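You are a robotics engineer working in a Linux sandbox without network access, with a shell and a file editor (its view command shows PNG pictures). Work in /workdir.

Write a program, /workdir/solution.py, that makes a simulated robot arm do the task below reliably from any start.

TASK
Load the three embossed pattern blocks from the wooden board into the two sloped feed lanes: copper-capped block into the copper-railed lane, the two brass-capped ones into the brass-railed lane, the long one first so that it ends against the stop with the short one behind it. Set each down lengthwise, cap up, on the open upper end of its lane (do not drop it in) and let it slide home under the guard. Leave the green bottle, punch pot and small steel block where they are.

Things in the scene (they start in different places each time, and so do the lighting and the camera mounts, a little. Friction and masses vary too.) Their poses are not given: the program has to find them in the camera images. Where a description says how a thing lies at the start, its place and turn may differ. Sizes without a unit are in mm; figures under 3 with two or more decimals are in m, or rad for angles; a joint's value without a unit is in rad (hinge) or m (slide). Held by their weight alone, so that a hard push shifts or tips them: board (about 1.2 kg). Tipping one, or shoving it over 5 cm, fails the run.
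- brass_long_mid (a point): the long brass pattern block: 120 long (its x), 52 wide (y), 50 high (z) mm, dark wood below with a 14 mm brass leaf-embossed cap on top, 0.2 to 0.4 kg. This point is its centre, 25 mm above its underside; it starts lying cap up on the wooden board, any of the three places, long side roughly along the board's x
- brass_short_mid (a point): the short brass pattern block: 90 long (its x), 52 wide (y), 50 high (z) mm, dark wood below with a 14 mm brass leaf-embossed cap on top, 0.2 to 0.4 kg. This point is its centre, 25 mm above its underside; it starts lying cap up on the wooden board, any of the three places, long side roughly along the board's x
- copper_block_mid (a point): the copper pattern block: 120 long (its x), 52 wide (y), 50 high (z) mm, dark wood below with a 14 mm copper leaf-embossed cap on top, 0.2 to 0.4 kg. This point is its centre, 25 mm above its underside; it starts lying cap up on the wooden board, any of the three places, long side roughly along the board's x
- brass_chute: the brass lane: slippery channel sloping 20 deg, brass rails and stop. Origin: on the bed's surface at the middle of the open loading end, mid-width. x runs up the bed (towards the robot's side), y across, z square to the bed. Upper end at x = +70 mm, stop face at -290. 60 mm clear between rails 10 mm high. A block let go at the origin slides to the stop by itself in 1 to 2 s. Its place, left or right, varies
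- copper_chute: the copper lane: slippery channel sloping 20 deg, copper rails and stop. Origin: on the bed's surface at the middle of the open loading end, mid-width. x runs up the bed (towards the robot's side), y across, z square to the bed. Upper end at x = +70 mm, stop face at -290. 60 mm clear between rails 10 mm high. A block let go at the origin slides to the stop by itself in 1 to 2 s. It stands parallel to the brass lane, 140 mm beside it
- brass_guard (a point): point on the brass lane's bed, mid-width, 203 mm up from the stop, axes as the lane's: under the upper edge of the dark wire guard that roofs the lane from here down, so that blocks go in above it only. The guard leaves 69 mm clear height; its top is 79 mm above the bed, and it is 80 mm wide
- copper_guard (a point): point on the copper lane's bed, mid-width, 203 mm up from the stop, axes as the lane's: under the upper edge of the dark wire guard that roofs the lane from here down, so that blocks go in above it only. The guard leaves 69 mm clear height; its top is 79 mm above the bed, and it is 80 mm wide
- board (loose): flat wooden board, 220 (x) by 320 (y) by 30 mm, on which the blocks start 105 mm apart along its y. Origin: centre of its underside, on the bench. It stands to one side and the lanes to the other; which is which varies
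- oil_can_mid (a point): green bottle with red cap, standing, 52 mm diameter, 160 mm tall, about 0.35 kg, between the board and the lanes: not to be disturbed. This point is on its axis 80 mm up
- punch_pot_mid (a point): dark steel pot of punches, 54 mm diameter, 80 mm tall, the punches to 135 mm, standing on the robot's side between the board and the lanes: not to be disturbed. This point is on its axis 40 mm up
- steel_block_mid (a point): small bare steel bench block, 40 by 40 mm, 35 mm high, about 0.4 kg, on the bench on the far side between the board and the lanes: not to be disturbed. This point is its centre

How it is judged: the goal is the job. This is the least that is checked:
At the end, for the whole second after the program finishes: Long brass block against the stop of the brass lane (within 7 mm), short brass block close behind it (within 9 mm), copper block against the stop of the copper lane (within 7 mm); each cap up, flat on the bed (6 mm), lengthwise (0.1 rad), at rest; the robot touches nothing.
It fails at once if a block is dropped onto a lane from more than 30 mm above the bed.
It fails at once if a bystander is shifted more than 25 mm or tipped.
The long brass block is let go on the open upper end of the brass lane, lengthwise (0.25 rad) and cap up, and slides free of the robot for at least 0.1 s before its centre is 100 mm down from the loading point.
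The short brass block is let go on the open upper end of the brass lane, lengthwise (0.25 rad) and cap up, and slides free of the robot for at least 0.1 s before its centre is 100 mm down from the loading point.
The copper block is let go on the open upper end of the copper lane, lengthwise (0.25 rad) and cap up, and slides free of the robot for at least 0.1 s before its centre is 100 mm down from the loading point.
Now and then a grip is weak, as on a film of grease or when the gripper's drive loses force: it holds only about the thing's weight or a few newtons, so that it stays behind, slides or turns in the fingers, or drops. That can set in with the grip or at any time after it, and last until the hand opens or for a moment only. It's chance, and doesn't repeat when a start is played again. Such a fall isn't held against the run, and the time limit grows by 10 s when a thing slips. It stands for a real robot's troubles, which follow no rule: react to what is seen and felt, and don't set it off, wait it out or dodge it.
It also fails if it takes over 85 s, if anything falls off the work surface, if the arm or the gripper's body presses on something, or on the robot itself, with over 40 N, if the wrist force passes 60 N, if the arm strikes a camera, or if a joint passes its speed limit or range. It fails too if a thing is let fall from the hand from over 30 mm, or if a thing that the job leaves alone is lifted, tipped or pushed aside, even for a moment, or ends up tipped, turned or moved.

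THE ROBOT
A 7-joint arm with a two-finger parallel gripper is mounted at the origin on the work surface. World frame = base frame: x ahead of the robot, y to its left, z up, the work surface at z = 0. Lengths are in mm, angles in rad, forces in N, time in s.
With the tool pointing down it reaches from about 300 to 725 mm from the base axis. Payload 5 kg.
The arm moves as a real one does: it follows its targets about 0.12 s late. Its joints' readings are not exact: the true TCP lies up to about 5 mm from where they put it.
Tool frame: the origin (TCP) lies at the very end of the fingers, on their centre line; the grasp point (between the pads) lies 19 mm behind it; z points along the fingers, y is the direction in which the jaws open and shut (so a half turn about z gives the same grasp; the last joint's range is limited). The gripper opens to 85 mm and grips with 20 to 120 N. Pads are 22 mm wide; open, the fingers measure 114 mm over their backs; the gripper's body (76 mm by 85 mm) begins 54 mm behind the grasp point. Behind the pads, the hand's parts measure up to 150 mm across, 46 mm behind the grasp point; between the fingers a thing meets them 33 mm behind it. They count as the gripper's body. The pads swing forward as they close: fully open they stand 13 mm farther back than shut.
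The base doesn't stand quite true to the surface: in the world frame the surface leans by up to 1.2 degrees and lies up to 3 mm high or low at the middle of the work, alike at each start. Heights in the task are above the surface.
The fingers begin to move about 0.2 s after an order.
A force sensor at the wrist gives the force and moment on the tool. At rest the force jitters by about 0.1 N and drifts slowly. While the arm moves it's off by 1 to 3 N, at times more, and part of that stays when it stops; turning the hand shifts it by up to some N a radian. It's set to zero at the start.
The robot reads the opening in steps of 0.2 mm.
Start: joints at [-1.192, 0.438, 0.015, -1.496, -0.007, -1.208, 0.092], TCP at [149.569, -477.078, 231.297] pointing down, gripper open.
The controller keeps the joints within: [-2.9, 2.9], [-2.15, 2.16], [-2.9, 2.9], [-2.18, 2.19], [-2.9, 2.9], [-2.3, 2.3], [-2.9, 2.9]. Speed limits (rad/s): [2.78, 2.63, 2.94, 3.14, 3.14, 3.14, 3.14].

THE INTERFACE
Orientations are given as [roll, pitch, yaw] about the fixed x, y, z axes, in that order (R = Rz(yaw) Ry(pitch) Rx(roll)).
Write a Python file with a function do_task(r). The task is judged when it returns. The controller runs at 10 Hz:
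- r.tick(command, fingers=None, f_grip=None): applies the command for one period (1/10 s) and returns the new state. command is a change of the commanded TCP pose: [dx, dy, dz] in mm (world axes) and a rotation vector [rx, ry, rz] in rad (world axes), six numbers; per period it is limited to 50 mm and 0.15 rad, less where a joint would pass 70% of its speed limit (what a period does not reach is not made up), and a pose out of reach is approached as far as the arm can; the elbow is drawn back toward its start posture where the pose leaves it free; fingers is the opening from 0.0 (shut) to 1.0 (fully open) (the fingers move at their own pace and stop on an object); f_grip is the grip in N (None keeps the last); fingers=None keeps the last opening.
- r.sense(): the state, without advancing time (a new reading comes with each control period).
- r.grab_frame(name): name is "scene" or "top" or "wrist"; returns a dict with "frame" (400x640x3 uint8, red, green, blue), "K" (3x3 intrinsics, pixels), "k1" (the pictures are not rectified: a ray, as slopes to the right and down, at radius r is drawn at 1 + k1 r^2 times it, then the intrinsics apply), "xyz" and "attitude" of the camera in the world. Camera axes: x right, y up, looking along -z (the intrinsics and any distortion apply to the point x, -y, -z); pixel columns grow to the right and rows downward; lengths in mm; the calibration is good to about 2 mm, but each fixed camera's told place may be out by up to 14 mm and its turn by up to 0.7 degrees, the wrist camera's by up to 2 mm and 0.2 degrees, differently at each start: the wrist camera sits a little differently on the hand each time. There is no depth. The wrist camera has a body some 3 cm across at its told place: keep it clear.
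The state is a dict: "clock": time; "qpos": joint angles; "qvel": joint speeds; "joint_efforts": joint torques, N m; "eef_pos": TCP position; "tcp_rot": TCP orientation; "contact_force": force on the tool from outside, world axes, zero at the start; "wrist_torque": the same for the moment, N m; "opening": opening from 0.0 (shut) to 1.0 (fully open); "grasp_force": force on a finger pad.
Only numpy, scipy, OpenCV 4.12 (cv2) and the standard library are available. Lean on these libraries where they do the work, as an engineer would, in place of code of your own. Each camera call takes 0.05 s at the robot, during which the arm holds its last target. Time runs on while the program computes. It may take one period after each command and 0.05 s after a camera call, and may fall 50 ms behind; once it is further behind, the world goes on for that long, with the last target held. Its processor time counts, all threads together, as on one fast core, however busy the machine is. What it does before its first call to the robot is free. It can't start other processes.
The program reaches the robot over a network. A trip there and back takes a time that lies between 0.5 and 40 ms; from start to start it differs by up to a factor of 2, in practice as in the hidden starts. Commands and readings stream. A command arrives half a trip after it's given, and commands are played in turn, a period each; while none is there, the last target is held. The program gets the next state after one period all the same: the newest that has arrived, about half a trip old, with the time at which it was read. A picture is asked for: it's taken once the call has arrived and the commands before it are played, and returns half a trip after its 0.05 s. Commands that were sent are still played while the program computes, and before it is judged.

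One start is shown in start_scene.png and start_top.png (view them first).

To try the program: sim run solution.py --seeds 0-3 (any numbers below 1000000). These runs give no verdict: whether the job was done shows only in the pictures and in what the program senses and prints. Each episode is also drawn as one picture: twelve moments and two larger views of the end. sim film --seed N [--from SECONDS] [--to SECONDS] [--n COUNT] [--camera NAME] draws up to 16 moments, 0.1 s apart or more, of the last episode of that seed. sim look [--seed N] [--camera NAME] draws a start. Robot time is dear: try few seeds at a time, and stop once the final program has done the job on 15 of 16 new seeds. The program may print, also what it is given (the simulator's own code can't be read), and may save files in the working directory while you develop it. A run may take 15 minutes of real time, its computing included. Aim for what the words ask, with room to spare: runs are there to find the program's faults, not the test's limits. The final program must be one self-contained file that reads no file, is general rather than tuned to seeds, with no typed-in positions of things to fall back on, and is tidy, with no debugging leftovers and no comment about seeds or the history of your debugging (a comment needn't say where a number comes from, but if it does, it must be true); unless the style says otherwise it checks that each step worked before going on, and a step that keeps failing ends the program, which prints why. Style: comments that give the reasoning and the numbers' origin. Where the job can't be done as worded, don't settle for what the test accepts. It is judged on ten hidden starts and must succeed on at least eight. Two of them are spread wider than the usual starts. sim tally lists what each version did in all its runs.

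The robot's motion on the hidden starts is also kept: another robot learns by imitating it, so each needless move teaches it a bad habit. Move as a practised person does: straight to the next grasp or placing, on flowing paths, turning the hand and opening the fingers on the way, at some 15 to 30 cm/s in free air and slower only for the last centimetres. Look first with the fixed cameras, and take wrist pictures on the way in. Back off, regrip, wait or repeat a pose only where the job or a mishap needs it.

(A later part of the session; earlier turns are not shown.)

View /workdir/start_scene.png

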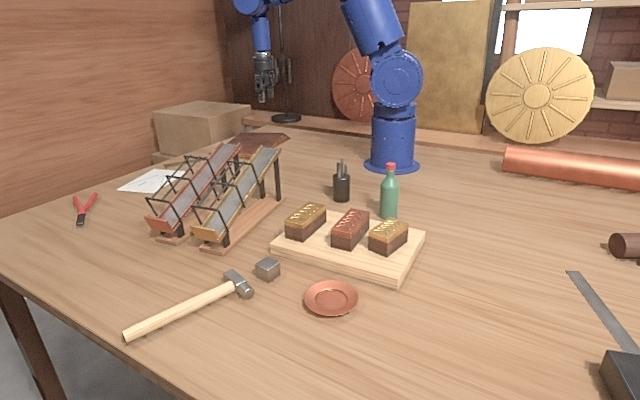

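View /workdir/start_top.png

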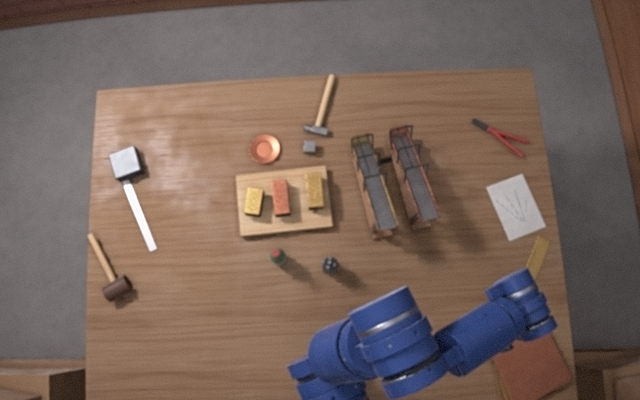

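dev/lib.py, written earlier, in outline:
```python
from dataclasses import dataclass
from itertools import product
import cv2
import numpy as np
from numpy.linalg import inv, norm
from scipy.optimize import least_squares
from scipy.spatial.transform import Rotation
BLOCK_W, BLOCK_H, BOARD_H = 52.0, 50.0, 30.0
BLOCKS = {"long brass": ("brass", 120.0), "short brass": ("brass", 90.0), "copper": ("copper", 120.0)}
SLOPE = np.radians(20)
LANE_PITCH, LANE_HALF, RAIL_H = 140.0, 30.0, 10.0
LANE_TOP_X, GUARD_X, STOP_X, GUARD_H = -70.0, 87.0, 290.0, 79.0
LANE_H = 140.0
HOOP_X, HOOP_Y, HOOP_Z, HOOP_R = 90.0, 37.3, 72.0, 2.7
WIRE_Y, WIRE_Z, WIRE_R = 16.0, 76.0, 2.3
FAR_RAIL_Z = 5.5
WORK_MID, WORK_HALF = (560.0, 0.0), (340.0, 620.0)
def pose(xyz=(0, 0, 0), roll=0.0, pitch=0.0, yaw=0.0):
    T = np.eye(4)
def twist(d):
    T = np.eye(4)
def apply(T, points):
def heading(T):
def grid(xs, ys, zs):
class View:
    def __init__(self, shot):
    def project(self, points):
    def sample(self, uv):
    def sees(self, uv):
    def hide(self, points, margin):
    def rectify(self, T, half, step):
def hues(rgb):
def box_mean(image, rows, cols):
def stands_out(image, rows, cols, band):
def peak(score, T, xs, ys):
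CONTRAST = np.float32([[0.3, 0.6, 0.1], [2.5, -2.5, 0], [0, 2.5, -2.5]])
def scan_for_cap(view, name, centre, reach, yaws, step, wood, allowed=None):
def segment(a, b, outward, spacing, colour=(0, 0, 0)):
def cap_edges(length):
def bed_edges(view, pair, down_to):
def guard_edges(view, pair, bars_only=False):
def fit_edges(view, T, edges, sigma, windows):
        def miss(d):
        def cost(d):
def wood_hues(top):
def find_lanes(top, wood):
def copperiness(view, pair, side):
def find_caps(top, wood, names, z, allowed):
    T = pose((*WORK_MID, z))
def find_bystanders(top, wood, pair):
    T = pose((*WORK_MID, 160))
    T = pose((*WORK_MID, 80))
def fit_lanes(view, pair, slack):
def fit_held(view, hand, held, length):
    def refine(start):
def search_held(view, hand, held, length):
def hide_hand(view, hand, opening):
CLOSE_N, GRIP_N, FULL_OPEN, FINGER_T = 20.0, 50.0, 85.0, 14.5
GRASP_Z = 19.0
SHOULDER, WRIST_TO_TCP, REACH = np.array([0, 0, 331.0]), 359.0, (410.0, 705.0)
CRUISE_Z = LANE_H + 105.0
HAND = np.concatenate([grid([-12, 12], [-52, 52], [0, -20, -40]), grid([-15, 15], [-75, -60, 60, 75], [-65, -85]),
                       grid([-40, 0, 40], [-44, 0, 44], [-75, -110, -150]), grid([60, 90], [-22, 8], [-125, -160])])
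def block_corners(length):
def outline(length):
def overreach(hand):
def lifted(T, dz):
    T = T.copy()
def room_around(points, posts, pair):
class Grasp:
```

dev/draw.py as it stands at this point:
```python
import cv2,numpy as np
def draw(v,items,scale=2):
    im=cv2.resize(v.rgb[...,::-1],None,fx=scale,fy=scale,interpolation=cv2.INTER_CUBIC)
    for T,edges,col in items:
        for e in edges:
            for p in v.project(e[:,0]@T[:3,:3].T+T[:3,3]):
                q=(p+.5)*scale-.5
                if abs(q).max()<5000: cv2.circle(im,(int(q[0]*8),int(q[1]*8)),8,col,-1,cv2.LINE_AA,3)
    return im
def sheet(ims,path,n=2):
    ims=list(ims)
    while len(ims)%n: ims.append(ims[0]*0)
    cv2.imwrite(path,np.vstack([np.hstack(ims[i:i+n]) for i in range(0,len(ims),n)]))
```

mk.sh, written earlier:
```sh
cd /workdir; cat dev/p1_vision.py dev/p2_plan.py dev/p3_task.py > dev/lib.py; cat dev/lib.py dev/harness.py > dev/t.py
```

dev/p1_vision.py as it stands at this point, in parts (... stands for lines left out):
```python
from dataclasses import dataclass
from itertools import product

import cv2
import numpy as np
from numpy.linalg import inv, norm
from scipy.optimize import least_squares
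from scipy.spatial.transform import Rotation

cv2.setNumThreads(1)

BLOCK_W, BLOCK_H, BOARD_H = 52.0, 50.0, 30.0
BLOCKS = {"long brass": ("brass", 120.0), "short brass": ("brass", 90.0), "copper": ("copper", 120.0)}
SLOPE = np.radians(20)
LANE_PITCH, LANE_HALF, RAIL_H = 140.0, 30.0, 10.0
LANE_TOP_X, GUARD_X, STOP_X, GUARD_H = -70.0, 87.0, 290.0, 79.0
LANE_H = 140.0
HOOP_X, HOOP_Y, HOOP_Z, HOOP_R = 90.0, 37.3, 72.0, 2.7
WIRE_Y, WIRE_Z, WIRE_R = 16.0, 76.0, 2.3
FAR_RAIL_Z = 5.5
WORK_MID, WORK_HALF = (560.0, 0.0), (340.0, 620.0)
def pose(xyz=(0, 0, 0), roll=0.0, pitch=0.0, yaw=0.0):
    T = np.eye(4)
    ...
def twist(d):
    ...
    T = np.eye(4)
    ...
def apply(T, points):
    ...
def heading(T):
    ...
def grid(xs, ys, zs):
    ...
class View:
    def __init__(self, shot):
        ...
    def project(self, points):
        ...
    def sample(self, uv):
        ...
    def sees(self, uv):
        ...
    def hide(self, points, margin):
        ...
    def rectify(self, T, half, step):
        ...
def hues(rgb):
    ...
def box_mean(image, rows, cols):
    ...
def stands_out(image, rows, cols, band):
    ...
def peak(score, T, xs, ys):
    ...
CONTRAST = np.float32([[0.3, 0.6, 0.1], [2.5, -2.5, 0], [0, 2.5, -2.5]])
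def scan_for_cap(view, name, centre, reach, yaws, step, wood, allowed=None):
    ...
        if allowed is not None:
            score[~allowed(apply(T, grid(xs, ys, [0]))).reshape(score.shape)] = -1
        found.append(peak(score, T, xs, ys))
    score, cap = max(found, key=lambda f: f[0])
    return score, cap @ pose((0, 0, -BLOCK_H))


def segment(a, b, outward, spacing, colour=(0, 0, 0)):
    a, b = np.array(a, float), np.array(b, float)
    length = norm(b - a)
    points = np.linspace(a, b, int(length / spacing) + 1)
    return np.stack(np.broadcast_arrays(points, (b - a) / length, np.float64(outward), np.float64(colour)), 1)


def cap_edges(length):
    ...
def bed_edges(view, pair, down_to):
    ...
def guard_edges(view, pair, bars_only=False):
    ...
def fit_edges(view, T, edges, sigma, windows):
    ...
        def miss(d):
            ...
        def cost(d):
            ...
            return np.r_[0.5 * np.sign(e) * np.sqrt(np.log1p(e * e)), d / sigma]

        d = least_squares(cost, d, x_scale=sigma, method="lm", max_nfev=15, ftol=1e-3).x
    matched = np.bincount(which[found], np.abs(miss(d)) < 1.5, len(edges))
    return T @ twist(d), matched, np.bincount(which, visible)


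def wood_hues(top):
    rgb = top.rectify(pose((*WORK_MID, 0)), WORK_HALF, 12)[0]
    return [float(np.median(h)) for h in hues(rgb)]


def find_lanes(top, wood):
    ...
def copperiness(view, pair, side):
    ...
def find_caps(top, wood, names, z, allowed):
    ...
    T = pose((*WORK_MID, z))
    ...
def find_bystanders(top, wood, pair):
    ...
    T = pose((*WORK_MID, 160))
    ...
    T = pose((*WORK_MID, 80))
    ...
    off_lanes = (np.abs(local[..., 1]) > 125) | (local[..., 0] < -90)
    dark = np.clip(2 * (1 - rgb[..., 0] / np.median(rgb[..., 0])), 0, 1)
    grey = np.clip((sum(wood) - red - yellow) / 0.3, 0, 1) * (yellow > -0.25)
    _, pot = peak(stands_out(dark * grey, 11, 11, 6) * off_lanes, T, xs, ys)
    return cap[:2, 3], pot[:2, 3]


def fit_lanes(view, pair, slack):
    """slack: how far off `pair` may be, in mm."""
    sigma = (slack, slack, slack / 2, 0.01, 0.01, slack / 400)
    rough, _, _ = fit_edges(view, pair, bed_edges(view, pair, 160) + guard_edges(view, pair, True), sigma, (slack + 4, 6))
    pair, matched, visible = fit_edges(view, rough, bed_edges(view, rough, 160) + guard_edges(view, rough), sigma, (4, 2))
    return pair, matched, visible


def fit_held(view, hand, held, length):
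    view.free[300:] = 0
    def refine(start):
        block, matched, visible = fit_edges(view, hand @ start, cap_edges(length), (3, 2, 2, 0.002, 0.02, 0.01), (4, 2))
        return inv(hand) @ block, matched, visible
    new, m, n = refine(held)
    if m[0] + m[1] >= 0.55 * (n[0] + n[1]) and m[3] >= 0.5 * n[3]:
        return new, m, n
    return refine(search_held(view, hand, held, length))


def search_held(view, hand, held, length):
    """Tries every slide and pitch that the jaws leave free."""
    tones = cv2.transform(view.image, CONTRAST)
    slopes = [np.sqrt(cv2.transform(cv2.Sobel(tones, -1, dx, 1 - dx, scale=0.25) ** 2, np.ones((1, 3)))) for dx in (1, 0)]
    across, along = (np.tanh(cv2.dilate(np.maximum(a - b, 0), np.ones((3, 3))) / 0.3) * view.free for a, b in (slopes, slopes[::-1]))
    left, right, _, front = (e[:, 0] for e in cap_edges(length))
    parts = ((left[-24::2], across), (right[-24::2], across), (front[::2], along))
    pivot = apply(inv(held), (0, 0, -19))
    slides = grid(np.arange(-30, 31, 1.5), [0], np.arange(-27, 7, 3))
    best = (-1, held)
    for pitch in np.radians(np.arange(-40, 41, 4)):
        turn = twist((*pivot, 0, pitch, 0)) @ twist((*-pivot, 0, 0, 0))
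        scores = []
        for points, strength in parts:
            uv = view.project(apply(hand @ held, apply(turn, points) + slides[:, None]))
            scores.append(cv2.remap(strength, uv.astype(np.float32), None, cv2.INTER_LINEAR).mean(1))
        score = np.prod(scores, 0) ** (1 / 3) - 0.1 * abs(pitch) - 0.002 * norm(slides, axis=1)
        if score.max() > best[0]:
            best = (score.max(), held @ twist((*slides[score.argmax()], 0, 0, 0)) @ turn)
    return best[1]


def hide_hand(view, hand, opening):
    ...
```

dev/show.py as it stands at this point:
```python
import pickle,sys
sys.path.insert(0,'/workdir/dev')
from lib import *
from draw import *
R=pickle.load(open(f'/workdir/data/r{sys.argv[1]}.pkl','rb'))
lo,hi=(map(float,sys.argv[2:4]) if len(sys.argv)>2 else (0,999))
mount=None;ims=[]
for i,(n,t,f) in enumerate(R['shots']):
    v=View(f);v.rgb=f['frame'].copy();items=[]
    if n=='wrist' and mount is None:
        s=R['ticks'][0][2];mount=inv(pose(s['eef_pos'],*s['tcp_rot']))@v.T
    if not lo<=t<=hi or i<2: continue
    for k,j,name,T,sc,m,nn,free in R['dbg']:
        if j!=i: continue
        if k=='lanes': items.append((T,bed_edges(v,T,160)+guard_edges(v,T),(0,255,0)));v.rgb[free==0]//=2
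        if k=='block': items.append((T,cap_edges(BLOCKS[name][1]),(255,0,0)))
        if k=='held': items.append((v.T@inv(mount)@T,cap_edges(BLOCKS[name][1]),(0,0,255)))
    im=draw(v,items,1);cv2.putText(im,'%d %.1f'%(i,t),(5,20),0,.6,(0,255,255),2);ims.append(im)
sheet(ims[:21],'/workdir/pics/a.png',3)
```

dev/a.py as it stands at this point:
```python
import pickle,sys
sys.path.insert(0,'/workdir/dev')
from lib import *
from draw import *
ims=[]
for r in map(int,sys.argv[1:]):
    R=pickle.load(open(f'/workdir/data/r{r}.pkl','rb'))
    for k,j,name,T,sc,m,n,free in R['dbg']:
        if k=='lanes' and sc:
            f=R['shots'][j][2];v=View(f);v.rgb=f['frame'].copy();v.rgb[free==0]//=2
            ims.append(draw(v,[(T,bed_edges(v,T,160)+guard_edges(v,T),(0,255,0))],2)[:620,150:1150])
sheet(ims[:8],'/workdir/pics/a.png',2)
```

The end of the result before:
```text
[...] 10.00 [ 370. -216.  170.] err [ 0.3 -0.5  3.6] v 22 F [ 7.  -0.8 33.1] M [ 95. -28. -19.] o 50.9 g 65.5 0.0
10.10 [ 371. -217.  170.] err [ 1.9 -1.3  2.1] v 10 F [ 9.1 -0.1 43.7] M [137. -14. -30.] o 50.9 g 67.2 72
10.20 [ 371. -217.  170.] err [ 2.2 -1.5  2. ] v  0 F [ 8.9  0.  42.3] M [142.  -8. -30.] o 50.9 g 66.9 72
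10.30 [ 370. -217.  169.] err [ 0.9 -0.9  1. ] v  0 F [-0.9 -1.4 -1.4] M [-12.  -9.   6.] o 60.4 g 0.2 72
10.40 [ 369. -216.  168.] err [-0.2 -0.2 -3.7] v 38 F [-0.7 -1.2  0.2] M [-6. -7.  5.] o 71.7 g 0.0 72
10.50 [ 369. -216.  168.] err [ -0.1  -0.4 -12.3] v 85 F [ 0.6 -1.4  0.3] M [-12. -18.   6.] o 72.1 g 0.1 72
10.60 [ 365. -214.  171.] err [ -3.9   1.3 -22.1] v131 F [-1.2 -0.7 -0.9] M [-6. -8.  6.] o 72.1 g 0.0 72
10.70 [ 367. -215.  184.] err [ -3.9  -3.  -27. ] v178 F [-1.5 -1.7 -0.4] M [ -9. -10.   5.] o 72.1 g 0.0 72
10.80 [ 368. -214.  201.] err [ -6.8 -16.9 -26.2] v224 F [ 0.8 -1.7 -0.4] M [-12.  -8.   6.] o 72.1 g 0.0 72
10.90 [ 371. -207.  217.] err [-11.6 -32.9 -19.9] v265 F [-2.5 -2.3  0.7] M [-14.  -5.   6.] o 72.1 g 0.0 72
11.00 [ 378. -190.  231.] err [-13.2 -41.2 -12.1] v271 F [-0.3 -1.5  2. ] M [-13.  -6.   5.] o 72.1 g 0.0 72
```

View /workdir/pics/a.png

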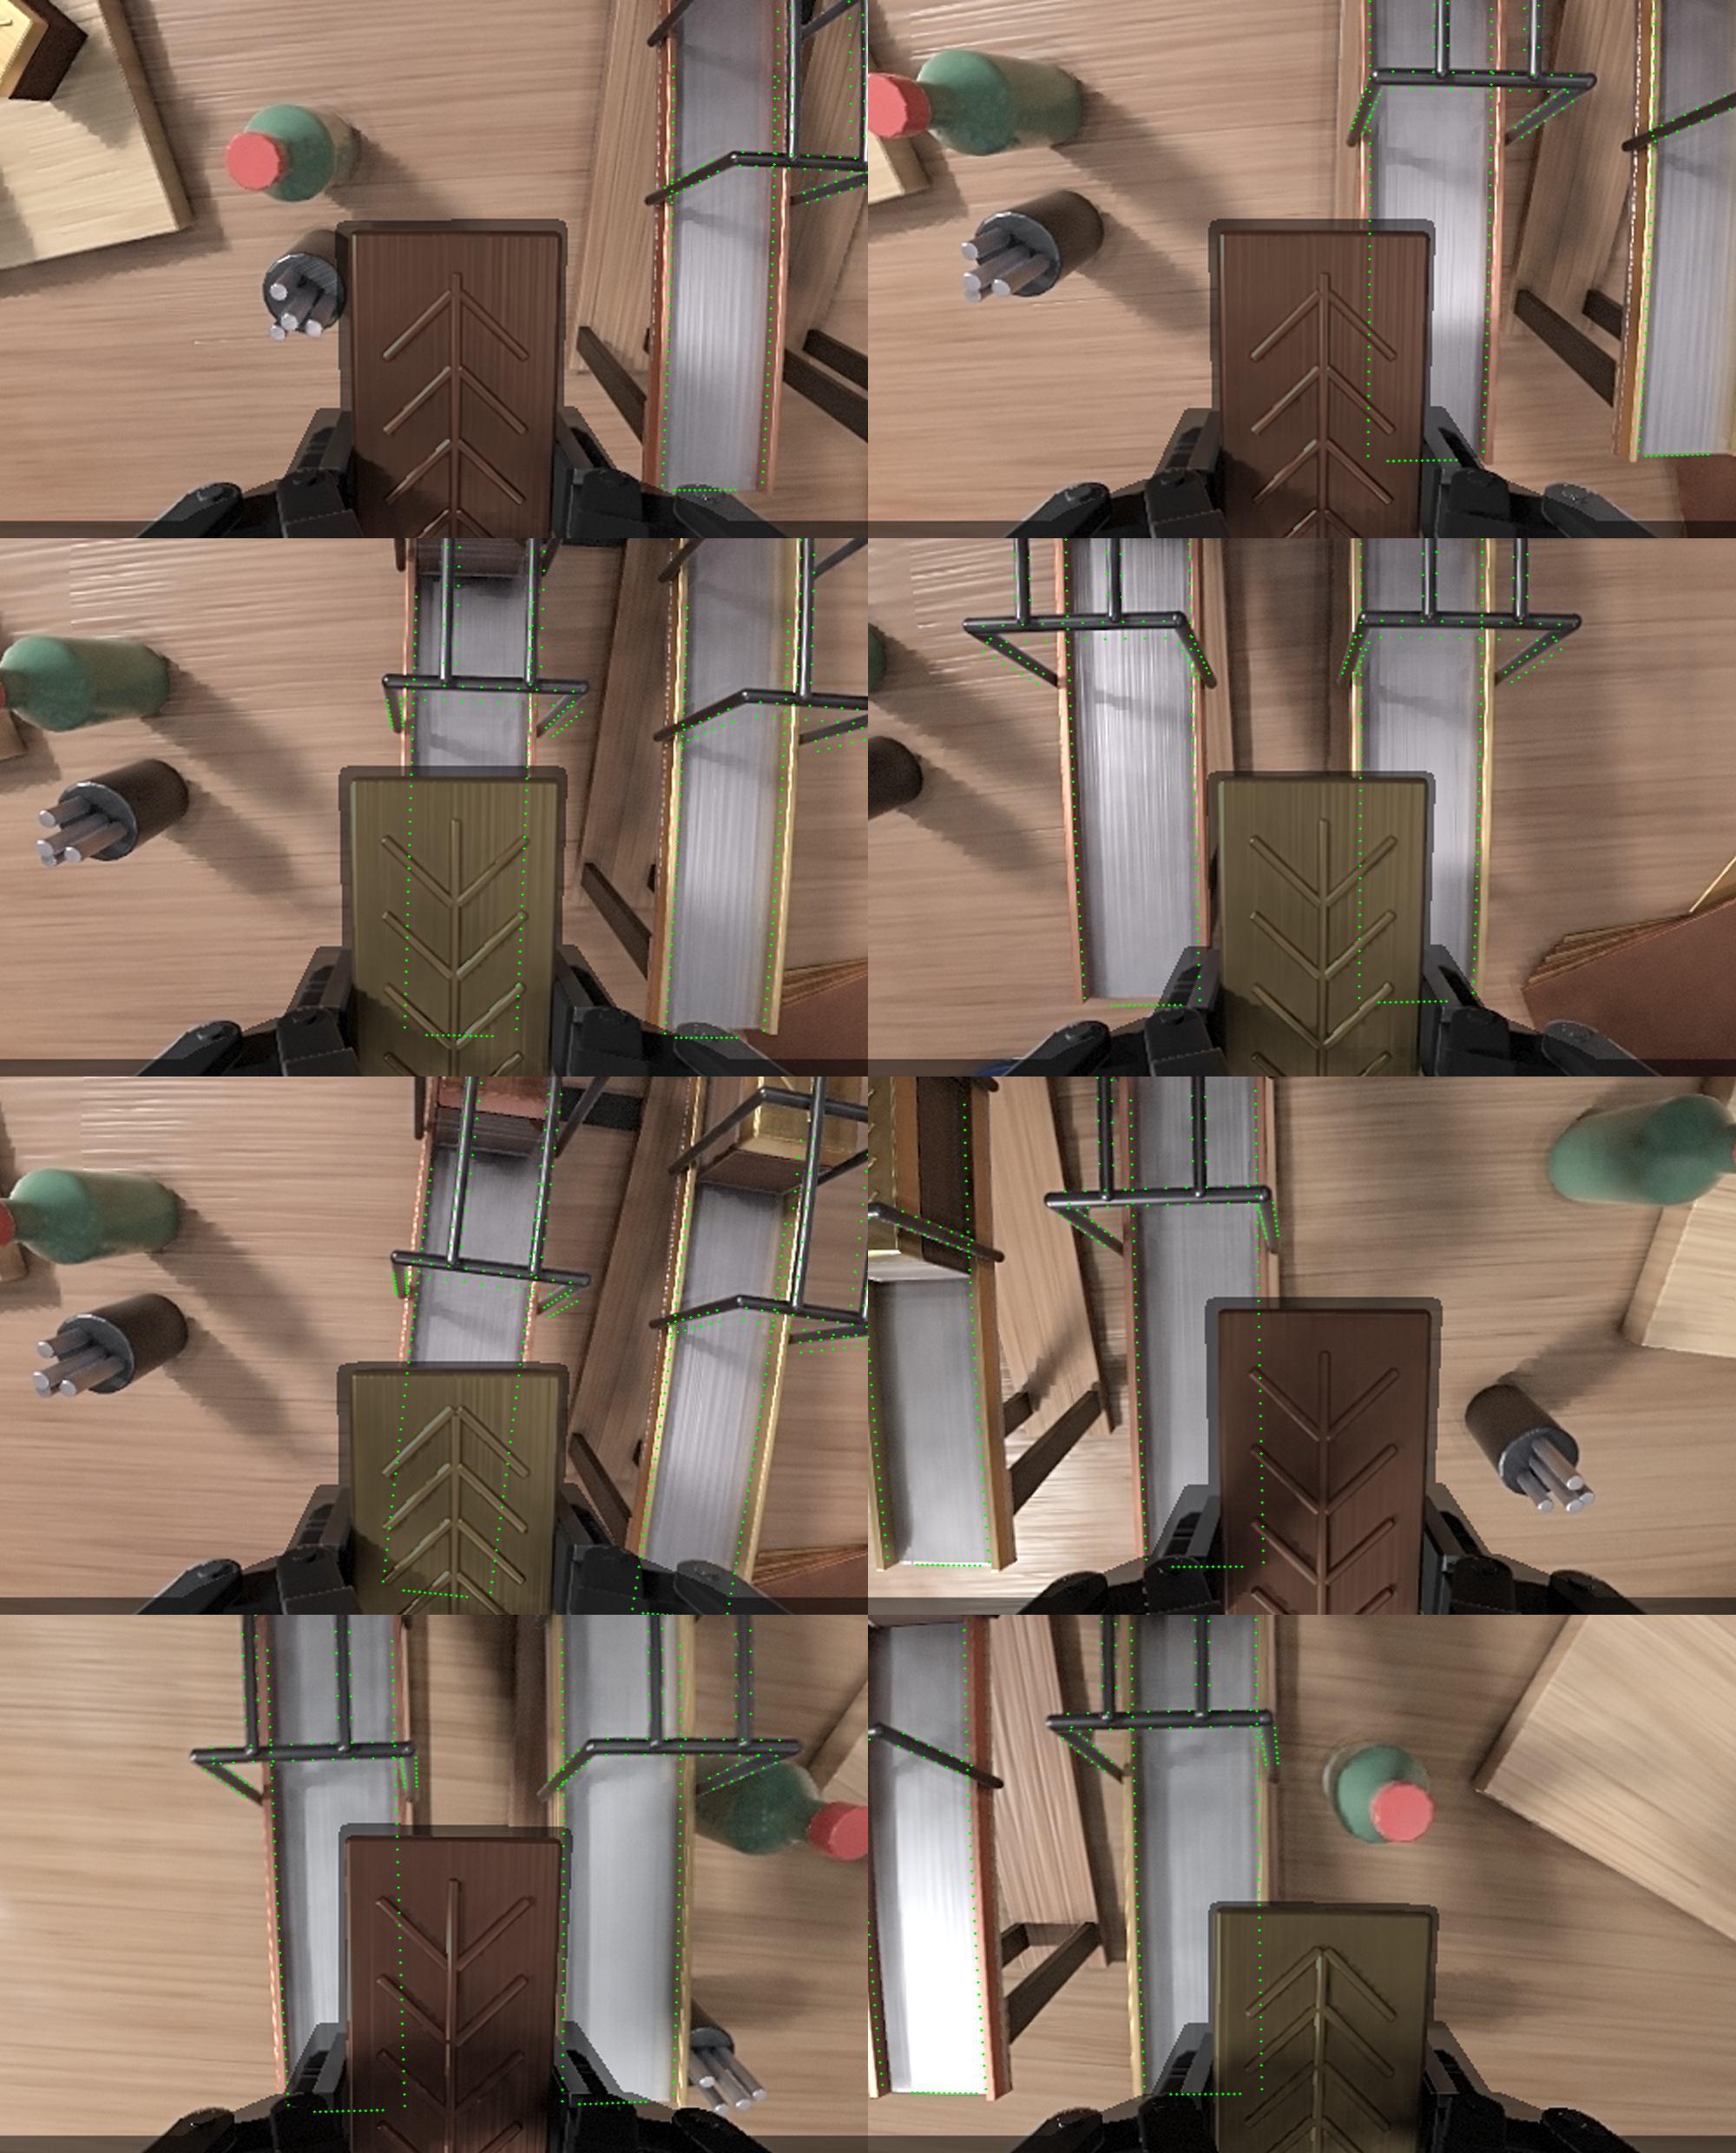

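```bash
cd /workdir; python3 - <<'E'
s=open('dev/p1_vision.py').read()
a=s.index('def segment(');b=s.index('def wood_hues(')
s=s[:a]+'''def segment(a, b, outward, spacing, colour=(0, 0, 0), radius=0.0):
    a, b = np.array(a, float), np.array(b, float)
    length = norm(b - a)
    points = np.linspace(a, b, int(length / spacing) + 1)
    return np.hstack([points, np.tile([*(b - a) / length, *outward, *colour, radius], (len(points), 1))])


def cap_edges(length):
    x, y, z = length / 2 - 0.3, BLOCK_W / 2 - 0.3, BLOCK_H - 0.7
    return ([segment((4 - x, s * y, z), (x - 4, s * y, z), (0, s, 0), 3) for s in (-1, 1)]
            + [segment((s * x, 4 - y, z), (s * x, y - 4, z), (s, 0, 0), 2) for s in (-1, 1)])


def bed_edges(view, pair, down_to):
    eye = apply(inv(pair), view.T[:3, 3])
    warmer = (2, 0, -2)
    edges = []
    for mid in (-LANE_PITCH / 2, LANE_PITCH / 2):
        for s in (-1, 1):
            y = mid + s * LANE_HALF
            z = RAIL_H if s * (eye[1] - y) > 0 else FAR_RAIL_Z
            edges.append(segment((LANE_TOP_X + 6, y, z), (down_to, y, z), (0, s, 0), 6, warmer))
        edges.append(segment((LANE_TOP_X, mid - 18, 0), (LANE_TOP_X, mid + 18, 0), (-1, 0, 0), 4, warmer))
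    return edges


def guard_edges(wires):
    brighter = (0.3, 0.6, 0.1)
    edges = []
    for mid in (-LANE_PITCH / 2, LANE_PITCH / 2):
        edges.append(segment((HOOP_X, mid - 34, HOOP_Z), (HOOP_X, mid + 34, HOOP_Z), (1, 0, 0), 3, brighter, HOOP_R))
        for y in (mid - WIRE_Y, mid + WIRE_Y) if wires else ():
            edges.append(segment((HOOP_X + 8, y, WIRE_Z), (HOOP_X + 75, y, WIRE_Z), (0, 1, 0), 3, brighter, WIRE_R))
    return edges


def fit_edges(view, T, edges, sigma, windows):
    """Adjusts pose T until the model's edges lie on the picture's."""
    points, tangent, outward, colour, radius = np.hsplit(np.concatenate(edges), [3, 6, 9, 12])
    which = np.repeat(np.arange(len(edges)), [len(e) for e in edges])
    sigma, d = np.array(sigma, float), np.zeros(6)
    for window in windows:
        now = T @ twist(d)
        uv = view.project(apply(now, points))
        along, out = (view.project(apply(now, points + v)) - uv for v in (tangent, outward))
        along /= norm(along, axis=1, keepdims=True) + 1e-9
        normal = along[:, ::-1] * (1, -1)
        normal *= np.sign((normal * out).sum(1, keepdims=True))
        steps = np.arange(-window - 1, window + 2)
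        depth = np.maximum(apply(inv(view.T) @ now, points)[:, 2:], 1)

        def change(offset):
            lines = uv[:, None] + normal[:, None] * (np.arange(-window - 2, window + 3) + offset)[..., None]
            profile = sum(view.sample(lines + k * along[:, None]) for k in (-1, 1)) / 2
            return profile[:, 2:] - profile[:, :-2]

        if colour.any():
            half = radius * view.K[0, 0] / depth
            rising, falling = ((change(s * half) * s * colour[:, None]).sum(2) for s in (1, -1))
            strength = np.where(radius > 0, np.minimum(rising, falling) + 0.1 * (rising + falling), rising)
        else:
            strength = norm(change(0) @ CONTRAST.T, axis=2)
        seen = view.sees(uv[:, None] + normal[:, None] * steps[:, None])
        visible = seen[:, window - 1:window + 4].all(1)
        best = 1 + (strength * seen * np.exp(-0.5 * (steps / window) ** 2))[:, 1:-1].argmax(1)
        lo, mid, hi = (strength[np.arange(len(best)), best + k] for k in (-1, 0, 1))
        found = visible & (mid > 0.08) & (mid >= lo) & (mid >= hi)
        if found.sum() < 12:
            return T, np.zeros(len(edges)), np.bincount(which, visible)
        offset = (steps[best] + 0.5 * (hi - lo) / np.maximum(2 * mid - lo - hi, 1e-6))[found]
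        J = np.transpose([((view.project(apply(T @ twist(d + e), points)) - uv) * normal).sum(1)[found]
                          for e in np.diag(sigma) / 100]) * 100
        move = np.zeros(6)
        for scale in np.geomspace(window, max(0.7, window / 8), 10):
            weight = 0.25 / (scale ** 2 + (J @ move - offset) ** 2)
            move = np.linalg.solve(J.T * weight @ J + np.eye(6), J.T @ (weight * offset) - d / sigma)
        d = d + move * sigma
    matched = np.bincount(which[found], np.abs(J @ move - offset) < 1.5, len(edges))
    return T @ twist(d), matched, np.bincount(which, visible)


'''+s[b:]
a=s.index('def fit_lanes(');b=s.index('def fit_held(')
s=s[:a]+'''def fit_lanes(view, pair, slack):
    """slack: how far off `pair` may be, in mm."""
    sigma = (slack, slack, slack / 2, 0.01, 0.01, slack / 400)
    rough, _, _ = fit_edges(view, pair, bed_edges(view, pair, 150) + guard_edges(False), sigma, (2 * slack, slack, 6))
    return fit_edges(view, rough, bed_edges(view, rough, 150) + guard_edges(True), sigma, (5, 3, 2))


'''+s[b:]
s=s.replace("(e[:, 0] for e in cap_edges(length))","(e[:, :3] for e in cap_edges(length))").replace("from scipy.optimize import least_squares\n","")
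open('dev/p1_vision.py','w').write(s)
E
sed -i 's/guard_edges(v,T)/guard_edges(True)/' dev/show.py; sed -i 's/e\[:,0\]@/e[:,:3]@/' dev/draw.py; sh dev/mk.sh
cat > dev/lanetest.py <<'E'
import pickle,sys,time
sys.path.insert(0,'/workdir/dev')
from lib import *
np.set_printoptions(precision=1,suppress=True,linewidth=200)
rng=np.random.default_rng(0)
def show(T): return np.r_[T[:3,3],np.degrees(rotation(T).as_euler('xyz'))]
for r in map(int,sys.argv[1:]):
    R=pickle.load(open(f'/workdir/data/r{r}.pkl','rb'))
    for k,j,name,T,sc,m,n,free in R['dbg']:
        if k!='lanes': continue
        v=View(R['shots'][j][2]);v.free=free;o=[];t=time.process_time()
        for _ in range(12):
            P=pose(T[:3,3]+rng.uniform(-14,14,3)*(1,1,.4)-(0,0,2),0,SLOPE,heading(T)+rng.uniform(-.03,.03))
            U,m,n=fit_lanes(v,P,14);o.append(np.r_[show(U),100*m.sum()/n.sum(),n.sum()])
        o=np.array(o);med=np.median(o,0);bad=norm(o[:,:3]-med[:3],axis=1)>2
        print(r,j,med,'bad',o[bad,6],'%.3f'%((time.process_time()-t)/12))
E
OMP_NUM_THREADS=1 python3 dev/lanetest.py 0 1 2 3 4 5
```

```text
0 5 [526.2 282.1 146.2   1.1  19.8  -7.8  67.1 184. ] bad [] 0.024
0 6 [526.6 282.5 145.3   1.2  19.8  -7.8  65.  206. ] bad [] 0.023
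0 10 [526.4 282.3 146.6   1.7  20.2  -7.5  80.7 218. ] bad [] 0.024
0 11 [526.7 282.9 145.4   0.9  20.5  -7.9  65.6 205. ] bad [] 0.024
0 15 [526.9 282.7 145.2   1.3  19.8  -7.7  76.8 233. ] bad [] 0.024
0 16 [527.  282.6 144.2   0.8  20.2  -7.9  64.3 207. ] bad [] 0.023
1 5 [ 497.1 -241.8  140.9    0.9   19.5    2.4   71.   226. ] bad [36.7 39.2] 0.024
1 6 [ 496.  -242.7  141.8    1.    19.5    2.4   71.   193. ] bad [] 0.023
1 10 [ 497.2 -242.   140.9    1.    19.3    2.4   78.5  228. ] bad [] 0.023
1 11 [ 495.7 -242.9  142.5    1.1   19.9    2.5   70.9  194. ] bad [] 0.024
1 15 [ 497.9 -241.1  139.     0.4   20.3    2.6   41.8  205. ] bad [47.8 48.8 48.3] 0.025
1 16 [ 497.  -242.   140.1    1.1   20.     2.5   55.9  186. ] bad [] 0.024
2 5 [482.  314.9 149.    1.1  19.8  -1.6  73.3 221. ] bad [] 0.025
2 6 [482.2 315.4 148.8   1.4  20.2  -1.6  69.5 190. ] bad [] 0.025
2 10 [482.5 315.3 148.4   1.4  20.   -1.6  70.3 204. ] bad [] 0.026
2 14 [481.7 314.7 149.8  -0.9  19.8  -1.9  50.1 225. ] bad [] 0.026
3 5 [ 372.2 -278.   140.2    0.9   19.5   -4.9   73.8  225. ] bad [] 0.025
3 6 [ 371.  -278.8  140.1    0.7   19.5   -4.9   74.9  209. ] bad [] 0.025
3 10 [ 370.9 -278.9  140.2    0.7   19.5   -4.9   75.4  207. ] bad [] 0.025
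3 14 [ 372.6 -277.8  139.6    0.7   19.4   -4.9   71.4  241. ] bad [] 0.025
4 5 [453.3 128.2 145.7   1.   19.9   6.8  70.6 188. ] bad [] 0.025
4 6 [453.3 129.1 145.2   1.2  19.8   6.7  70.2 192. ] bad [] 0.025
4 10 [453.6 127.8 144.6   0.7  19.4   6.6  59.8 224. ] bad [] 0.026
4 14 [453.8 128.1 144.6   0.7  19.4   6.6  59.2 223. ] bad [] 0.024
5 5 [ 370.3 -292.1  137.3    0.8   19.4   -3.9   67.9  187. ] bad [44.2 53.2 47.4] 0.024
5 6 [ 370.  -292.9  138.2    0.6   19.4   -3.9   69.6  191. ] bad [] 0.024
5 15 [ 369.9 -293.5  138.3    0.6   19.3   -3.8   65.2  223. ] bad [] 0.024
5 16 [ 369.1 -294.1  138.     1.    19.4   -3.7   66.5  200. ] bad [] 0.024
5 20 [ 369.7 -293.3  138.7    0.6   19.5   -3.8   64.   232. ] bad [44.9] 0.025
5 21 [ 368.8 -294.4  137.8    1.1   19.6   -3.7   75.1  193. ] bad [] 0.024
```

```bash
cd /workdir; cat > dev/a.py <<'E'
import pickle,sys,time
sys.path.insert(0,'/workdir/dev')
from lib import *
from draw import *
np.set_printoptions(precision=1,suppress=True,linewidth=200)
ims=[]
for r,jj in [(1,15),(2,14),(4,14),(0,11),(0,6),(5,20)]:
    R=pickle.load(open(f'/workdir/data/r{r}.pkl','rb'))
    for k,j,name,T,sc,m,n,free in R['dbg']:
        if k!='lanes' or j!=jj: continue
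        f=R['shots'][j][2];v=View(f);v.free=free;v.rgb=f['frame']
        U,m,n=fit_lanes(v,T,8);print(r,j,m.astype(int),n.astype(int))
        ims.append(draw(v,[(U,bed_edges(v,U,150)+guard_edges(True),(0,255,0))],2)[:620,150:1150])
sheet(ims,'/workdir/pics/a.png',2)
E
python3 dev/a.py
```

View /workdir/pics/a.png

```text
1 15 [ 0 28 10  0 21 10  0  0  0 14  0 10] [12 36 10 36 36 10  0  0  0 23 21 22]
2 14 [12 15  0 14  0 10 14 11 11  4  3 14] [14 35  0 36 36 10 23 11 11 19 14 15]
4 14 [16 12  0 18  0 10 20  8  7 14 12  0] [20 36  0 36 36 10 23  9  9 19 12  3]
0 11 [ 4 28  0 10 22  0 19 15 13 20 11 13] [35 31  0 11 27  0 23 15 14 23 13 13]
0 6 [14  8  0 33  3 10 19  8  8 15  9 10] [15 29  0 36 36 10 23  8  8 23  9 10]
5 20 [ 0 29  0  3 15  0 21 20 20 22 10  9] [34 31  0 15 16  0 23 23 23 23 23 21]
```

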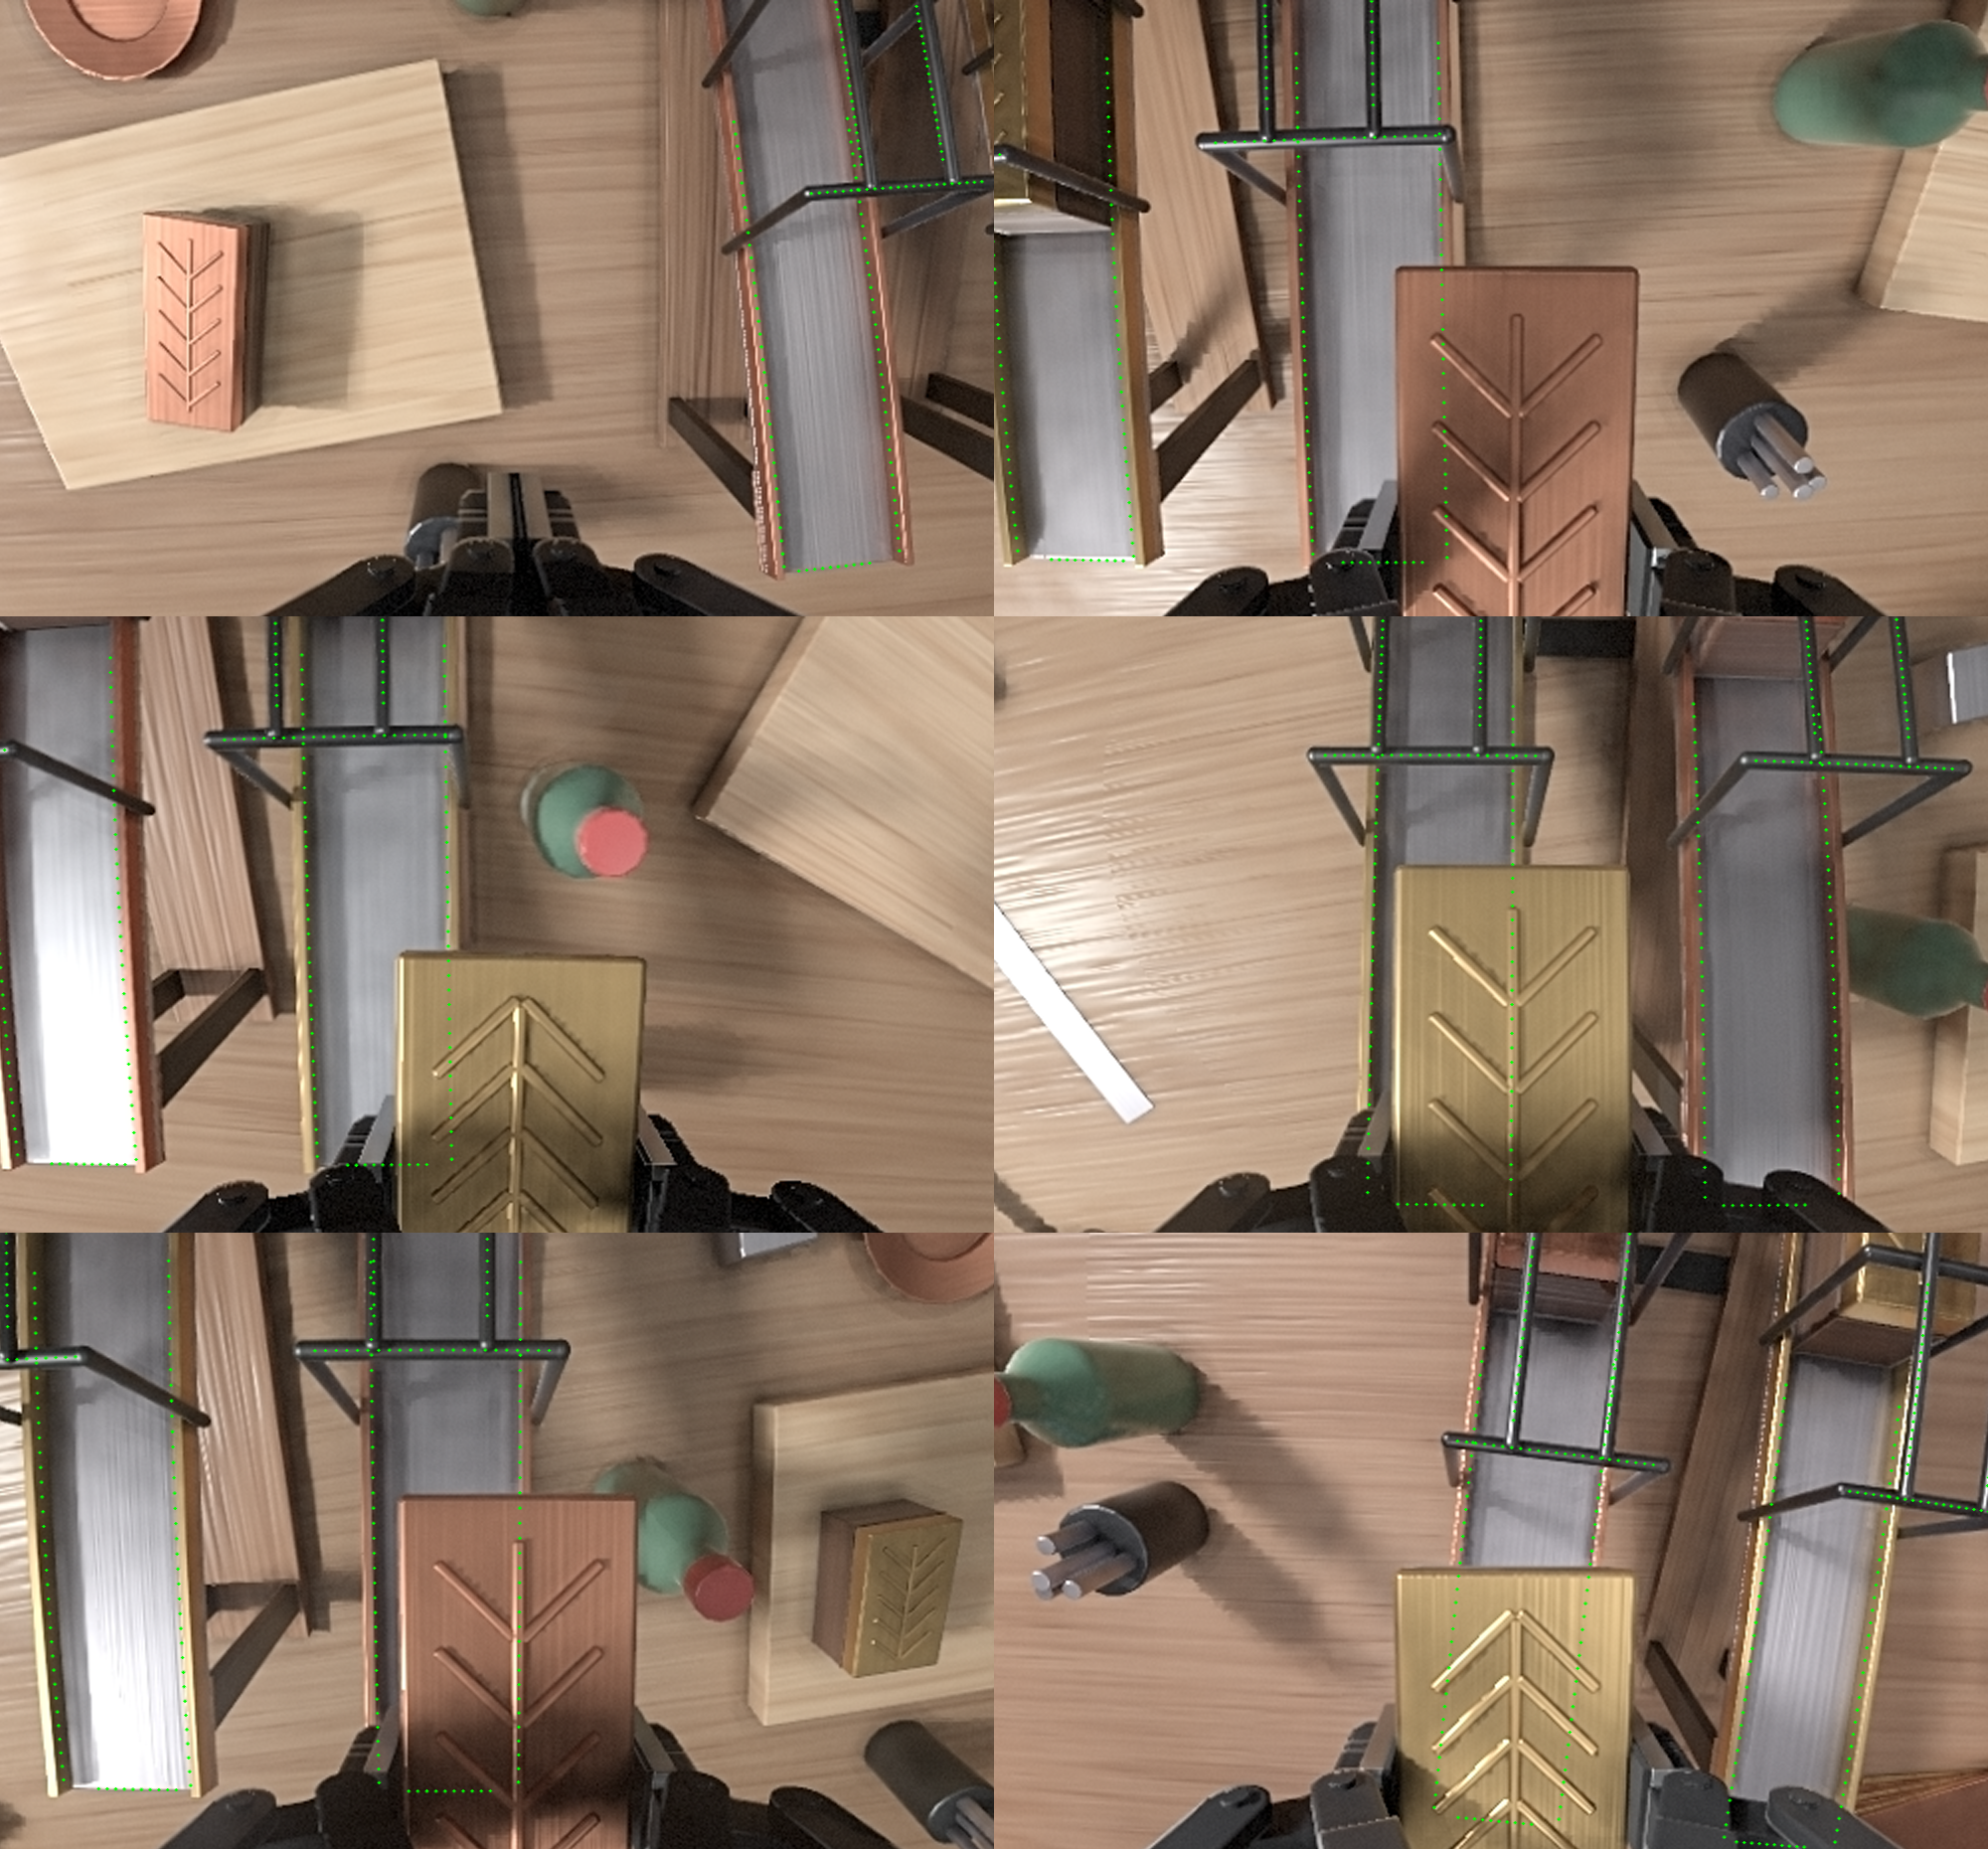

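```bash
cd /workdir; cat > dev/a.py <<'E'
import pickle,sys,time
sys.path.insert(0,'/workdir/dev')
from lib import *
from draw import *
ims=[]
for r,jj,x0 in [(4,14,40),(0,6,60),(2,14,40),(0,11,385)]:
    R=pickle.load(open(f'/workdir/data/r{r}.pkl','rb'))
    for k,j,name,T,sc,m,n,free in R['dbg']:
        if k!='lanes' or j!=jj: continue
        f=R['shots'][j][2];v=View(f);v.free=free;v.rgb=f['frame']
        U,m,n=fit_lanes(v,T,8)
        it=[(U,[segment((-70,m+s*30,z),(0,m+s*30,z),(0,1,0),10) for m in(-70,70) for s in(-1,1)],c) for z,c in((0,(255,0,0)),(10,(0,0,255)))]
        ims.append(draw(v,it,6)[190*6:305*6,x0*6:(x0+160)*6])
sheet(ims,'/workdir/pics/a.png',2)
E
sed -i 's/,8,col,-1/,8*(1+scale\/\/4),col,-1/' dev/draw.py; python3 dev/a.py
```

View /workdir/pics/a.png

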